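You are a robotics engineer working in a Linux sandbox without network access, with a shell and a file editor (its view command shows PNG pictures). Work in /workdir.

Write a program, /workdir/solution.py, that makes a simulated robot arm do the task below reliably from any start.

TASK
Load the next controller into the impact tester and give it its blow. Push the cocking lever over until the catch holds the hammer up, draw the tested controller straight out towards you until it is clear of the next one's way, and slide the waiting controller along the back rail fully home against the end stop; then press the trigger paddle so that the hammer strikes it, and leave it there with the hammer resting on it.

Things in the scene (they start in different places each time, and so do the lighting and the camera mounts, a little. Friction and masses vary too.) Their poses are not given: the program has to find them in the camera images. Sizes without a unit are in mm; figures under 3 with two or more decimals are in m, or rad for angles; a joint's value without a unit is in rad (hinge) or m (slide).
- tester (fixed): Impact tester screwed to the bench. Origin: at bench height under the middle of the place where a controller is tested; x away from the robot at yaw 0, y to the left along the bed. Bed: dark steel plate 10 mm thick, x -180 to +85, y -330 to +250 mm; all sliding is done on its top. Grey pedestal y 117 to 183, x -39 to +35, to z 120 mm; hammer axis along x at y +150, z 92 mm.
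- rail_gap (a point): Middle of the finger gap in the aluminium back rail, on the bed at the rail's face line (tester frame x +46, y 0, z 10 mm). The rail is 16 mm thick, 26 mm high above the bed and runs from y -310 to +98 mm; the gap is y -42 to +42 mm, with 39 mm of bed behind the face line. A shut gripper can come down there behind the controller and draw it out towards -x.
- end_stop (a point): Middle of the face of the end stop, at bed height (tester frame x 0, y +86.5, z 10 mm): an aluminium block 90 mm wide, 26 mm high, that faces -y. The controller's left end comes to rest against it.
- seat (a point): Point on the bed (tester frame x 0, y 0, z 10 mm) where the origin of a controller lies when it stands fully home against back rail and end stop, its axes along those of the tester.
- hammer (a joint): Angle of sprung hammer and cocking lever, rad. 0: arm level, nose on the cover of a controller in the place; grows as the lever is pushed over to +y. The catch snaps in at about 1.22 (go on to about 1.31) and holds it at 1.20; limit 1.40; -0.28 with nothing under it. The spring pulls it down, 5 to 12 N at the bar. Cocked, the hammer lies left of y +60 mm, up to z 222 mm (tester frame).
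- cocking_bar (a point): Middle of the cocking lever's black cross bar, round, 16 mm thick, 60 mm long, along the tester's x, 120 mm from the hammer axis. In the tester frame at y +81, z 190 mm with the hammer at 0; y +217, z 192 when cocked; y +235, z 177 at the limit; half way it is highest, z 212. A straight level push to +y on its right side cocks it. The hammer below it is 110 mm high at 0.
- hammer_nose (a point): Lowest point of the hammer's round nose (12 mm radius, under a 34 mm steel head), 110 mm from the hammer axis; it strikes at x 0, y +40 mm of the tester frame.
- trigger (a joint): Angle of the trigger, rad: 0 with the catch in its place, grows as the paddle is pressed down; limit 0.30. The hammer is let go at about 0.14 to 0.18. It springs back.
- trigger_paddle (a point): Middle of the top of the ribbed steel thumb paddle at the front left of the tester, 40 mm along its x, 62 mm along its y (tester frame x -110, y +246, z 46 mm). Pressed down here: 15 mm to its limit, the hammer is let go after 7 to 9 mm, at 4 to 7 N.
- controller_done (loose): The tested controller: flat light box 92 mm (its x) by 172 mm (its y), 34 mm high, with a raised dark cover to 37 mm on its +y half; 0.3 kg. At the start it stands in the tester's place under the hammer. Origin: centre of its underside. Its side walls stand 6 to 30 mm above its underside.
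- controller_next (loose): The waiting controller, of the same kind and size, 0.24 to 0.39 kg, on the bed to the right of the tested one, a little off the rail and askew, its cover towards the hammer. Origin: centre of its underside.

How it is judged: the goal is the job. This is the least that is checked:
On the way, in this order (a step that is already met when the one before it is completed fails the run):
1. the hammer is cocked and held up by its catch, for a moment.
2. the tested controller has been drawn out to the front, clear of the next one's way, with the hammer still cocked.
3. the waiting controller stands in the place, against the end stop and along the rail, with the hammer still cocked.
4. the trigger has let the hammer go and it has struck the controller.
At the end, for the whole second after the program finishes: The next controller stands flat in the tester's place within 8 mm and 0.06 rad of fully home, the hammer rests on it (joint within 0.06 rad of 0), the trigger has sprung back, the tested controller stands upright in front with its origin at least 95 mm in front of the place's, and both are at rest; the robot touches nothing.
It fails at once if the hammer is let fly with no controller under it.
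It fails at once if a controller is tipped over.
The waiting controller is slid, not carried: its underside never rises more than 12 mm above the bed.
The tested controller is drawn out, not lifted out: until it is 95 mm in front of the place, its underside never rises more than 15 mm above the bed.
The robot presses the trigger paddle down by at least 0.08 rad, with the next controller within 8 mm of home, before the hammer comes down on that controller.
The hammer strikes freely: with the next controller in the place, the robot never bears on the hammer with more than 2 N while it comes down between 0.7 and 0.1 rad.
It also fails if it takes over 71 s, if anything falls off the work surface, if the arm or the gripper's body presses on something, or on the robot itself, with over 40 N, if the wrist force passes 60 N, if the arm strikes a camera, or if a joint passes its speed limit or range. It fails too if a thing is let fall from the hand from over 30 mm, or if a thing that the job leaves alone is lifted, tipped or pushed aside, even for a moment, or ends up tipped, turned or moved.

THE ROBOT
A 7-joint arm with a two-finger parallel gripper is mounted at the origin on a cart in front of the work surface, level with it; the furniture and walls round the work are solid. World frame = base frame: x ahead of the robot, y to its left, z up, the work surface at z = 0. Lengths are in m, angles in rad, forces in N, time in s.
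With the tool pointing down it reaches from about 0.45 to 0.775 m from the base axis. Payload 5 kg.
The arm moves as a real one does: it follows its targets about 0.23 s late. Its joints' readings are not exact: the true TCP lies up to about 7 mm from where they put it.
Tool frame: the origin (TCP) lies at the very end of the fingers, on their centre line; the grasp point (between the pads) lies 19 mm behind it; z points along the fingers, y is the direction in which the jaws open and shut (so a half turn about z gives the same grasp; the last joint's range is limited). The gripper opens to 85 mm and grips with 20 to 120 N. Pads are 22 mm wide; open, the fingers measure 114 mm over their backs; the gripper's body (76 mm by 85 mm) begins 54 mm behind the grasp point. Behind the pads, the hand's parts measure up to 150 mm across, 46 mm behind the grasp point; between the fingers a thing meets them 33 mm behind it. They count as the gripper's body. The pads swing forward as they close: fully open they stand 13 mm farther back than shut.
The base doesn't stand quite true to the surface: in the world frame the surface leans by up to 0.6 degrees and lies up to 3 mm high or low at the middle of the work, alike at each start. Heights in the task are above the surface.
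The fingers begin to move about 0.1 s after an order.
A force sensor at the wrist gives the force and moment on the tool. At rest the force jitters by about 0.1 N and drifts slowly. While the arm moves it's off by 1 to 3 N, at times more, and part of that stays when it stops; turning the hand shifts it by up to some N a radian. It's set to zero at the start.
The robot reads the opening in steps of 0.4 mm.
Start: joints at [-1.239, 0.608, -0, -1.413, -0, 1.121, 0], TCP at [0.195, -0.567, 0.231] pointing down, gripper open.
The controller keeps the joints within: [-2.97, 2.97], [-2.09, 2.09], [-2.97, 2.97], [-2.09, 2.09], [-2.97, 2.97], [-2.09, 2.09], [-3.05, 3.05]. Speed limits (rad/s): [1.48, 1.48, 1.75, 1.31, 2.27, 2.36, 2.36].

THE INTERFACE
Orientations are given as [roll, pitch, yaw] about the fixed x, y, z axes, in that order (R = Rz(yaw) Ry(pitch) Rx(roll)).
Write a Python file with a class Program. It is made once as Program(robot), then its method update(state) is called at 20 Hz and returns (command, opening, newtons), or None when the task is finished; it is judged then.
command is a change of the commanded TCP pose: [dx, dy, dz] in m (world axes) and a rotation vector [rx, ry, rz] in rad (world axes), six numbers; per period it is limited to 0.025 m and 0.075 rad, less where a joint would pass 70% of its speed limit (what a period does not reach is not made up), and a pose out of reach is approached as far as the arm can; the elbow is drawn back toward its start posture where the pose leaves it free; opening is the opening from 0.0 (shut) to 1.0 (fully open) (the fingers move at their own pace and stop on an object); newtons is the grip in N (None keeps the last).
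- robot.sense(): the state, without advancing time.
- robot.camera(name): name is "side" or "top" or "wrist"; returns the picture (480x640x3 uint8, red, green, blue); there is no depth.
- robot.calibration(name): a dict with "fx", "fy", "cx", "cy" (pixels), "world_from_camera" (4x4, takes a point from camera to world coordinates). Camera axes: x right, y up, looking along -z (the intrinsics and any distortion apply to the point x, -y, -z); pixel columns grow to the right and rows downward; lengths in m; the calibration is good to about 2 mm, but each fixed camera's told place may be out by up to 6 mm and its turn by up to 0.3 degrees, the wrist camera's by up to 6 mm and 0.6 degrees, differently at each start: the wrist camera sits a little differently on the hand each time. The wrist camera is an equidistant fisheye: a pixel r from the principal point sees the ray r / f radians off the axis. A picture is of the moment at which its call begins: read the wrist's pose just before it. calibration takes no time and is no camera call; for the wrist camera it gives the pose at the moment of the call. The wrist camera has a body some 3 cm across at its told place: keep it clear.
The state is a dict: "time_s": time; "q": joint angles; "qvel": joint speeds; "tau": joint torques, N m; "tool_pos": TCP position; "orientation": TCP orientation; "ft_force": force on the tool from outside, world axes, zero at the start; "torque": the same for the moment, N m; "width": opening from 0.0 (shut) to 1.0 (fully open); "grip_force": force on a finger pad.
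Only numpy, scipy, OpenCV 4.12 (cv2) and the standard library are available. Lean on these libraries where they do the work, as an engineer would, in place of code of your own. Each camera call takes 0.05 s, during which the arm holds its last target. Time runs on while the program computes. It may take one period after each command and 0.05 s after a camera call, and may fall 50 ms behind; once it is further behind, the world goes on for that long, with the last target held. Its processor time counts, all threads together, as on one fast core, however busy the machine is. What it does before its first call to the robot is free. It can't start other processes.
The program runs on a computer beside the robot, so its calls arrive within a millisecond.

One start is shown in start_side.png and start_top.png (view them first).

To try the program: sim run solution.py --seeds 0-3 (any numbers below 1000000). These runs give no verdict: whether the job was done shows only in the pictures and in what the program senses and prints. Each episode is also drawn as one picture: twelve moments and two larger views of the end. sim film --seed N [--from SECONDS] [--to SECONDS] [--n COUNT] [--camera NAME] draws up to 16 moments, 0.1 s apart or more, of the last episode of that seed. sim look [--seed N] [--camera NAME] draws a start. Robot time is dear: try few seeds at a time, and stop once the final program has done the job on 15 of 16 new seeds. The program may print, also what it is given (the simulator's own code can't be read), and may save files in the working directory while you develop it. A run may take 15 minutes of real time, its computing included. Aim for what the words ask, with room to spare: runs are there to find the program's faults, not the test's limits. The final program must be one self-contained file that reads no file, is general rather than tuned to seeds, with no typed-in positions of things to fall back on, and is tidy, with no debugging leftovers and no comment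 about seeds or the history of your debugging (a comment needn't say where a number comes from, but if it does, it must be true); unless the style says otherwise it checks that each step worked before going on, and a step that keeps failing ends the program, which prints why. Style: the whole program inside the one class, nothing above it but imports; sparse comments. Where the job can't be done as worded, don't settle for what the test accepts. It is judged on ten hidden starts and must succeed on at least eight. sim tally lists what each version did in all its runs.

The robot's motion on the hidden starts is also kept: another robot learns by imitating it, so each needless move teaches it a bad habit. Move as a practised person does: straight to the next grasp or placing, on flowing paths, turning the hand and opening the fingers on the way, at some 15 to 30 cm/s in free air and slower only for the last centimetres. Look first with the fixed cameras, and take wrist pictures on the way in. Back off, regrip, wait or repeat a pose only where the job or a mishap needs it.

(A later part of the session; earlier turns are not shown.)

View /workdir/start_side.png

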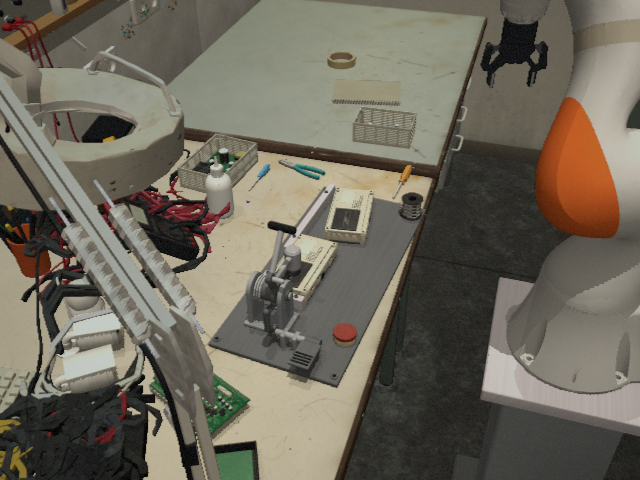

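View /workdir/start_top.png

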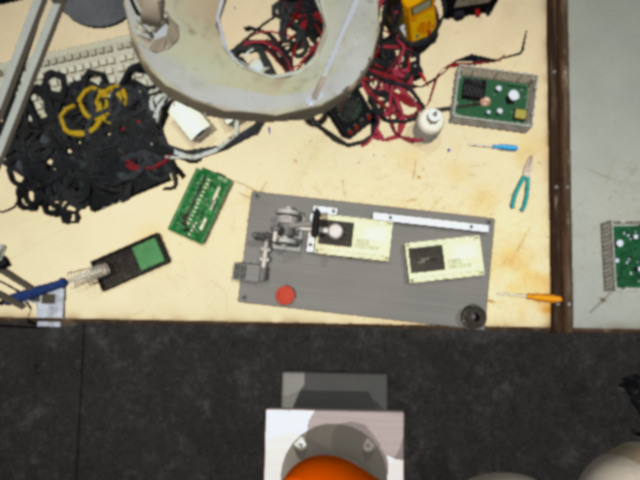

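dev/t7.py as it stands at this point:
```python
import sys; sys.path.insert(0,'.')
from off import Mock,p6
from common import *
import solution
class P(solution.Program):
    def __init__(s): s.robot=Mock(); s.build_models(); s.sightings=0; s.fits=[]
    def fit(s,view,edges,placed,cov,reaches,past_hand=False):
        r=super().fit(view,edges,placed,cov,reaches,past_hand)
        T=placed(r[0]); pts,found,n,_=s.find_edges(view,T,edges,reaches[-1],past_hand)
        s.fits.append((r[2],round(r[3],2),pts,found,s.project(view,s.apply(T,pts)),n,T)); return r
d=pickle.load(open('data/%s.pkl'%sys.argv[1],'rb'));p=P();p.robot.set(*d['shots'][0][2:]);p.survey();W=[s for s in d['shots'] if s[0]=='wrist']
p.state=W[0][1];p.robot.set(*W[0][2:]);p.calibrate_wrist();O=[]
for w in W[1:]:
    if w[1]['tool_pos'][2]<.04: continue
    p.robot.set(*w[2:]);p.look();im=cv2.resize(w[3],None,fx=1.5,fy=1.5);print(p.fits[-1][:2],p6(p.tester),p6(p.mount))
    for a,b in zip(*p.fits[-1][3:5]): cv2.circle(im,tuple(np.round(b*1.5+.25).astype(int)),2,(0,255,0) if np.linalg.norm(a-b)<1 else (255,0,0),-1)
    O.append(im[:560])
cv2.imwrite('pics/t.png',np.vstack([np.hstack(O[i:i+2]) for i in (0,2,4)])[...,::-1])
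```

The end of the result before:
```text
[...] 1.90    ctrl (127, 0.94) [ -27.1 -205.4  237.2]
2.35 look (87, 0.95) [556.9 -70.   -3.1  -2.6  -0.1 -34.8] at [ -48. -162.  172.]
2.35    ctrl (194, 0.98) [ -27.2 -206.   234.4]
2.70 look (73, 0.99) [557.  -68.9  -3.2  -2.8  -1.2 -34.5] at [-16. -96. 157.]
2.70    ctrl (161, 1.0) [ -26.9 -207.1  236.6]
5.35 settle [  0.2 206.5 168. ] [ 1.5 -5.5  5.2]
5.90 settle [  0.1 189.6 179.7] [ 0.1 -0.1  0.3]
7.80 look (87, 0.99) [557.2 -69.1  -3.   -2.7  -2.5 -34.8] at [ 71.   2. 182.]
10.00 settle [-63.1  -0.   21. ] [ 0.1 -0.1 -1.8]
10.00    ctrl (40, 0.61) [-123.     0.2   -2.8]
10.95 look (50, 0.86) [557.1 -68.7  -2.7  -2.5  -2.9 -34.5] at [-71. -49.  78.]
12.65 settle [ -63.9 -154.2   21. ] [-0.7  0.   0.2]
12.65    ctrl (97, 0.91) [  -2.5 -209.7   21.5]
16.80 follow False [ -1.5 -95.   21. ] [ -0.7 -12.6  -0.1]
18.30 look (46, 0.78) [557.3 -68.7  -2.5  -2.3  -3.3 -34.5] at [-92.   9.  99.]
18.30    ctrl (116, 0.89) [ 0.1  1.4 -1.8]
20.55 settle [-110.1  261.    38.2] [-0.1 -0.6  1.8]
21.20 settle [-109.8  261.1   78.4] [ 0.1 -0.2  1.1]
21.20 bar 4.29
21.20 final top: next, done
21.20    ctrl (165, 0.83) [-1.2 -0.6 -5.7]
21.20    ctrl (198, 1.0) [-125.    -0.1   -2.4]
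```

```bash
cd /workdir; python3 dev/t7.py r7189; sed -n 1,350p solution.py
```

View /workdir/pics/t.png

```text
(63, 0.93) [539.  -25.3  -0.1   0.    2.  -99.2] [-1.3  4.6  1.6  2.1  7.7  2.8]
(71, 0.79) [ 540.9  -24.5   -0.8   -0.7    3.  -100.4] [-1.   4.7  1.5  1.7  9.7  2.3]
(62, 0.82) [541.  -24.2  -2.2  -1.7   3.  -98.6] [-1.1  4.6  1.5  1.9  9.1  2.3]
(75, 0.83) [540.5 -27.1  -2.8  -1.9   0.9 -99.3] [-1.2  4.5  1.6  2.8  7.9  1.4]
(47, 0.8) [540.4 -26.8  -2.8  -2.4   1.  -98.7] [-1.3  4.7  1.5  1.4  7.6  1.4]
(47, 0.76) [540.6 -25.5  -2.9  -2.8   0.5 -98.8] [-1.2  4.7  1.5  1.4  7.8  1.2]
from functools import partial

import cv2
import numpy as np
from scipy.linalg import block_diag
from scipy.ndimage import gaussian_filter1d
from scipy.spatial.transform import Rotation


class Program:
    """Cocks the impact tester, changes the controller and fires.

    Waypoints are (x, y, z, hand yaw, speed) in the tester's frame. At hand yaw 0 the jaws
    open along the tester's x and the wrist camera is on the side away from the hammer.
    """

    PERIOD = 0.05
    ACCELERATION = 0.7
    FAST = 0.26
    TRIES = 3

    BED = 0.010
    HALF_WIDTH, HALF_LENGTH = 0.046, 0.086
    COVER = (-0.025, 0.0327, 0.0015, 0.0805)
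    LEVER_UPRIGHT = np.arctan2(0.069, 0.098)  # hammer angle at which the bar is highest
    PADDLE = (-0.110, 0.261, 0.046)  # beyond the middle: the fingers bear with their near edge

    PAD_LAYERS = (0.0424, 0.0451, 0.0499)  # open pad: face, back of rubber, back of metal
    PAD_HALF_WIDTH = 0.011
    FINGER_THICKNESS = 0.0135
    FINGERS_TO_END = 0.0085  # from the TCP to the end of a controller that the fingers push
    STRADDLE, SPREAD = 0.36, 0.58  # openings: round the lever's rod, across a controller's end

    PUSH_HEIGHT = BED + 0.011
    DRAWN_X = -0.125

    def __init__(self, robot):
        cv2.setNumThreads(1)
        self.build_models()
        self.robot = robot
        self.state = robot.sense()
        self.target = np.r_[self.state["tool_pos"], self.state["orientation"][2]]
        self.commanded = self.target.copy()
        self.opening = 1.0
        self.guard(24)
        self.sightings = 0
        self.steps = self.job()

    def update(self, state):
        self.state = state
        try:
            next(self.steps)
        except StopIteration:
            return None
        except RuntimeError as reason:
            print(f"Stopped: {reason}")
            return None
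        change = self.target - self.commanded
        change /= max(1, np.linalg.norm(change[:3]) / 0.018, abs(change[3]) / 0.06)
        self.commanded += change
        return [*change[:3], 0, 0, change[3]], self.opening, 40

    # ------------------------------------------------------------------ the job

    def job(self):
        if not any(self.survey() for _ in range(self.TRIES)):
            raise RuntimeError("the tester and the waiting controller were not found")
        if not any(self.calibrate_wrist() for _ in range(self.TRIES)):
            raise RuntimeError("the wrist camera does not see the finger pads")
        yield from self.cock()
        yield from self.draw_out()
        yield from self.square_up()
        for _ in range(self.TRIES):
            yield from self.slide_home()
            if (yield from self.go_to_trigger()):
                break
        else:
            raise RuntimeError("the waiting controller does not come fully home")
        yield from self.fire()

    def at_bar(self, angle, speed):
        """Waypoint at which the pads' sides bear on the cocking bar at a hammer angle."""
        lean = angle - self.LEVER_UPRIGHT
        # The fingers rise faster than the bar, so that friction lifts it and does not wedge it.
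        overlap = np.interp(angle, (0, 0.7, 1.3), (0.027, 0.015, 0.017))
        return (0, 0.150 + 0.120 * np.sin(lean) - 0.008 - self.PAD_HALF_WIDTH,
                0.092 + 0.120 * np.cos(lean) - overlap, 0, speed)

    def spring_load(self, angle):
        lean = angle - self.LEVER_UPRIGHT
        return self.force() @ (0, -np.cos(lean), np.sin(lean))

    def cock(self):
        def ready():
            if not self.sightings:
                raise RuntimeError("the wrist camera did not find the tester")
            self.guard(24)

        self.opening = self.STRADDLE
        _, y, z, _, _ = self.at_bar(0, 0)
        path = [(-0.06, -0.19, 0.175, 0, self.FAST), (-0.02, -0.11, 0.16, 0, self.FAST),
                (0, -0.04, z - 0.018, 0, self.FAST), (0, y - 0.028, z - 0.026, 0, 0.2),
                (0, y - 0.006, z - 0.006, 0, 0.12), (0, y + 0.008, z + 0.007, 0, 0.07)]
        path += [self.at_bar(angle, 0.14) for angle in np.arange(0.25, 1.2, 0.15)]
        on_way = {0: self.watch, 1: self.watch, 2: self.watch, 3: ready}
        for attempt in range(self.TRIES):
            path.append(self.at_bar(1.31 + 0.03 * attempt, 0.06))
            yield from self.follow(path, on_way)
            yield from self.settle(0.002)
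            load = self.spring_load(1.31)
            if self.here()[1] < self.at_bar(1.15, 0)[1] or load < 3:
                raise RuntimeError("the cocking lever was missed or is blocked")
            # Eased back a little, the lever leaves the fingers only if the catch has it.
            yield from self.follow([self.at_bar(1.08, 0.1)])
            yield from self.settle(0.008)
            if self.spring_load(1.08) < load / 2:
                return
            path, on_way = [], {}
        yield from self.follow([self.at_bar(angle, 0.1) for angle in np.arange(1.0, -0.3, -0.2)])
        raise RuntimeError("the catch does not hold the hammer")

    def draw_out(self):
        def ready():
            self.look()
            self.guard(15)

        low, behind = self.PUSH_HEIGHT, self.HALF_WIDTH + self.FINGER_THICKNESS
        gap, end = behind + 0.011, behind + self.DRAWN_X
        path = [(0.015, self.here()[1] - 0.008, 0.255, 0, self.FAST),
                (gap, 0, 0.245, 0, self.FAST), (gap, 0, 0.12, 0, self.FAST),
                (gap, 0, 0.05, 0, self.FAST), (gap, 0, low, 0, 0.12),
                (behind - 0.005, 0, low, 0, 0.06), (end, 0, low, 0, 0.15)]
        on_way = {0: partial(self.set_opening, 0), 2: ready}
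        for _ in range(self.TRIES):
            if not (yield from self.follow(path, on_way)):
                raise RuntimeError("the hand met resistance while drawing the controller out")
            yield from self.settle(0.003)
            expected = self.frame((self.here()[0] - behind, 0, self.BED))
            drawn = self.see_close(expected)
            if drawn is None:
                raise RuntimeError("the tested controller was lost from sight")
            x, y, skew = self.flat(drawn)
            if x < -0.110 and abs(skew) < 0.15:
                return
            # Push again, nearer to the end that lags.
            side = y - np.clip(0.2 * skew, -0.025, 0.025)
            back = x + behind + 0.015
            path = [(back, self.here()[1], low, 0, 0.1), (back, side, low, 0, 0.1),
                    (end, side, low, 0, 0.08)]
            on_way = {}
        raise RuntimeError("the tested controller does not come clear")

    def square_up(self):
        """Pushes the waiting controller over to the rail, so that it will pass the drawn one."""
        low, reach = self.PUSH_HEIGHT, self.HALF_WIDTH + self.FINGER_THICKNESS
        away = 0.008
        for _ in range(self.TRIES):
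            x, y, skew = self.flat(self.waiting)
            # The more it has to turn for the way it has to go, the nearer its nose it is pushed.
            lever = np.clip(0.008 * skew / max(-x, 0.005), -0.015, 0.060)
            side, y_push, _ = self.apply(self.waiting, (-reach, lever, 0))
            out = side - 0.012 - self.PAD_HALF_WIDTH * abs(skew)
            start = self.here()
            path = [(start[0] + away, start[1] - 0.004, 0.08, 0, self.FAST),
                    (out, y_push, 0.08, 0, self.FAST), (out, y_push, low, 0, 0.15),
                    (-reach - 0.003, y_push + 0.8 * self.HALF_WIDTH * skew, low, 0, 0.08)]
            yield from self.follow(path, {0.6: self.look, 1: partial(self.guard, 12)})
            yield from self.settle(0.002)
            expected = self.frame((self.here()[0] + reach, y, self.BED), (0, 0, 0.01))
            self.waiting = self.see_close(expected)
            if self.waiting is None:
                raise RuntimeError("the waiting controller was lost from sight")
            x, _, skew = self.flat(self.waiting)
            if x - self.HALF_LENGTH * abs(skew) > -0.018:
                return
            away = -0.008
        raise RuntimeError("the waiting controller does not come over to the rail")

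    def at_end(self, x, y, skew, speed, standoff=0.0, height=PUSH_HEIGHT):
        """Waypoint with both fingers on a controller's right end, whose middle is at x, y."""
        end = self.frame((x, y, height), (0, 0, skew))
        return (*self.apply(end, (-0.005, -self.FINGERS_TO_END - standoff, 0)), skew, speed)

    def slide_home(self):
        """Pushes the right end, with a finger on either side of its middle, until it is stopped."""
        length = 2 * self.HALF_LENGTH
        x, y, _ = self.apply(self.waiting, (0, -self.HALF_LENGTH, 0))
        skew = self.heading(self.waiting)
        start = self.here()
        self.limit = 24
        path = [(start[0] - 0.008, start[1] - 0.004, 0.08, 0, self.FAST),
                self.at_end(x, y, skew, self.FAST, 0.014, 0.08),
                self.at_end(x, y, skew, 0.15, 0.014), self.at_end(x, y, skew, 0.06, -0.003)]
        # The nose stays just off the rail, lest it catch in the finger gap.
        # The tail is aimed a little into the rail; the fingers slip by that much.
        for s in np.arange(0.02, -self.HALF_LENGTH - y - 0.02, 0.02):
            nose = np.interp(s, (0, 0.08), (x - length * np.sin(skew), -0.003))
            tail = np.interp(s, (0, 0.08), (x, 0.0015))
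            path.append(self.at_end(tail, y + s, np.arcsin((tail - nose) / length), 0.14))
        path += [self.at_end(0.003, -self.HALF_LENGTH - 0.008, 0.005, 0.1),
                 self.at_end(0.0035, -self.HALF_LENGTH - 0.002, 0, 0.04),
                 self.at_end(0.004, -self.HALF_LENGTH + 0.007, 0, 0.007)]
        on_way = {0.2: partial(self.set_opening, self.SPREAD), 1: partial(self.guard, 12),
                  len(path) - 2: partial(self.guard, 3.5)}
        if (yield from self.follow(path, on_way)):
            yield from self.settle(0.0005)
        y = self.here()[1] + self.FINGERS_TO_END + self.HALF_LENGTH
        self.waiting = self.frame((0, y, self.BED))

    def go_to_trigger(self):
        """Heads for the paddle, unless a look on the way shows the controller is not home."""
        home = None

        def check():
            nonlocal home
            seen = self.watch()
            x, y, skew = self.flat(self.waiting)
            home = bool(seen is not None and np.hypot(x, y) < 0.005 and abs(skew) < 0.035)
            return home

        self.limit = 35
        start = self.here()
        x, y, z = self.PADDLE
        path = [(start[0], start[1] - 0.014, start[2] + 0.003, 0, 0.1),
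                (start[0] - 0.005, start[1] - 0.014, 0.095, 0, self.FAST),
                (x + 0.010, 0, 0.10, 0, self.FAST), (x + 0.005, 0.06, 0.10, 0, self.FAST),
                (x, y, 0.09, 0, self.FAST), (x, y, z + 0.008, 0, 0.15)]
        on_way = {1: partial(self.set_opening, 0), 3: check}
        if not (yield from self.follow(path, on_way)) and home is not False:
            raise RuntimeError("the hand met resistance on its way to the trigger")
        return home

    def fire(self):
        x, y, z = self.PADDLE
        for attempt in range(self.TRIES):
            if attempt:
                yield from self.follow([(x, y, z + 0.008, 0, 0.15)])
            yield from self.press(0.0105 + 0.002 * attempt)
            self.limit = 35
            yield from self.follow([(x, y, z + 0.040, 0, 0.2)])
            yield from self.settle(0.008)
            if self.hammer_is_down():
                return
        raise RuntimeError("the trigger does not let the hammer go")

    def press(self, depth):
        """Presses the paddle down by a depth counted from the first touch."""
        self.guard(28)
        top, touched = self.PADDLE[2], False
        while True:
            height = self.here()[2]
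            if not touched and self.force()[2] > 2.5 and abs(height - top) < 0.009:
                top, touched = height + 0.0007, True
            left = self.target[2] - self.state["tool_pos"][2] + height - (top - depth)
            if left < 1e-4 or self.resisted():
                break
            self.target[2] -= min(left, 0.025 * self.PERIOD)
            yield
        yield from self.settle(0.001)

    # ------------------------------------------------------------------ motion

    def here(self):
        return self.apply(np.linalg.inv(self.tester), self.state["tool_pos"])

    def force(self):
        return (self.state["ft_force"] - self.tare) @ self.tester[:3, :3]

    def guard(self, limit):
        """From now on the hand stops if the force on it changes by the limit."""
        self.tare, self.limit = np.array(self.state["ft_force"]), limit

    def set_opening(self, opening):
        self.opening = opening

    def to_world(self, tester, pose):
        return np.r_[self.apply(tester, pose[:3]), pose[3] + self.heading(tester) - np.pi / 2]

    def plan(self, waypoints):
        """Poses, one a period, on a path with rounded corners, and the waypoints passed by then."""
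        start = np.r_[self.apply(np.linalg.inv(self.tester), self.commanded[:3]),
                      self.commanded[3] - self.heading(self.tester) + np.pi / 2]
        rows = np.array(waypoints, float)
        knots = np.c_[np.vstack([start, rows[:, :4]]), np.arange(len(rows) + 1)]
        lengths = np.linalg.norm(np.diff(knots[:, :3], axis=0), axis=1) + 1e-9
        u = np.linspace(0, 1, 25)[:, None]
        curve = [knots[:1]]
        for i in range(1, len(rows)):
            cut = min(lengths[i - 1] / 2, lengths[i] / 2, 0.06)
            enter = knots[i] + (knots[i - 1] - knots[i]) * cut / lengths[i - 1]
            leave = knots[i] + (knots[i + 1] - knots[i]) * cut / lengths[i]
            curve.append((1 - u) ** 2 * enter + 2 * u * (1 - u) * knots[i] + u ** 2 * leave)
        curve = np.vstack(curve + [knots[-1:]])
        along = np.r_[0, np.cumsum(np.linalg.norm(np.diff(curve[:, :3], axis=0), axis=1) + 1e-9)]
        s, ds = np.linspace(0, along[-1], max(5, int(along[-1] / 0.001)), retstep=True)
        curve = np.stack([np.interp(s, along, column) for column in curve.T], axis=1)

        bend = np.linalg.norm(np.gradient(np.gradient(curve[:, :3], ds, axis=0), ds, axis=0), axis=1)
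        leg = np.minimum(curve[:, 4].astype(int), len(rows) - 1)
        square = np.minimum(rows[leg, 4] ** 2, self.ACCELERATION / (bend + 1e-9))
        square[[0, -1]] = 0
        ramp = 2 * self.ACCELERATION * s
        square = np.minimum(np.minimum.accumulate(square - ramp) + ramp,
                            np.minimum.accumulate((square + ramp)[::-1])[::-1] - ramp)
        speed = np.sqrt(np.maximum(square, 1e-8))
        times = np.r_[0, np.cumsum(2 * ds / (speed[1:] + speed[:-1]))]
        ticks = np.arange(1, np.ceil(times[-1] / self.PERIOD) + 1) * self.PERIOD
        curve = np.stack([np.interp(ticks, times, column) for column in curve.T], axis=1)
        return curve[:, :4], curve[:, 4]

    def resisted(self):
        """Gives way to the force on the hand if it has passed the limit."""
        force = self.state["ft_force"] - self.tare
        if np.linalg.norm(force) < self.limit:
            return False
        self.target[:3] = self.state["tool_pos"] + 0.002 * force / np.linalg.norm(force)
        return True

    def follow(self, waypoints, on_way=None):
        """Runs a path, calling on_way[i] at waypoint i. False if force or such a call stops it."""
        pending = dict(on_way or {})
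        slack = np.zeros(4)
        for pose, passed in zip(*self.plan(waypoints)):
            before = self.tester
            for index in [i for i in pending if i + 1 <= passed]:
                if pending.pop(index)() is False:
                    return False
            # A better pose of the tester is blended in over a few periods.
            goal = self.to_world(self.tester, pose)
            slack = 0.75 * (slack + self.to_world(before, pose) - goal)
            self.target = goal + slack
            if self.resisted():
                yield
                return False
            yield
        self.target = goal
        return True

    def settle(self, tolerance):
        """Lets the arm catch up with its target."""
        for _ in range(12):
            if np.linalg.norm(self.state["tool_pos"] - self.target[:3]) < tolerance:
                return
            stopped = self.resisted()
            yield
            if stopped:
                return

    # ------------------------------------------------------------------ geometry
```

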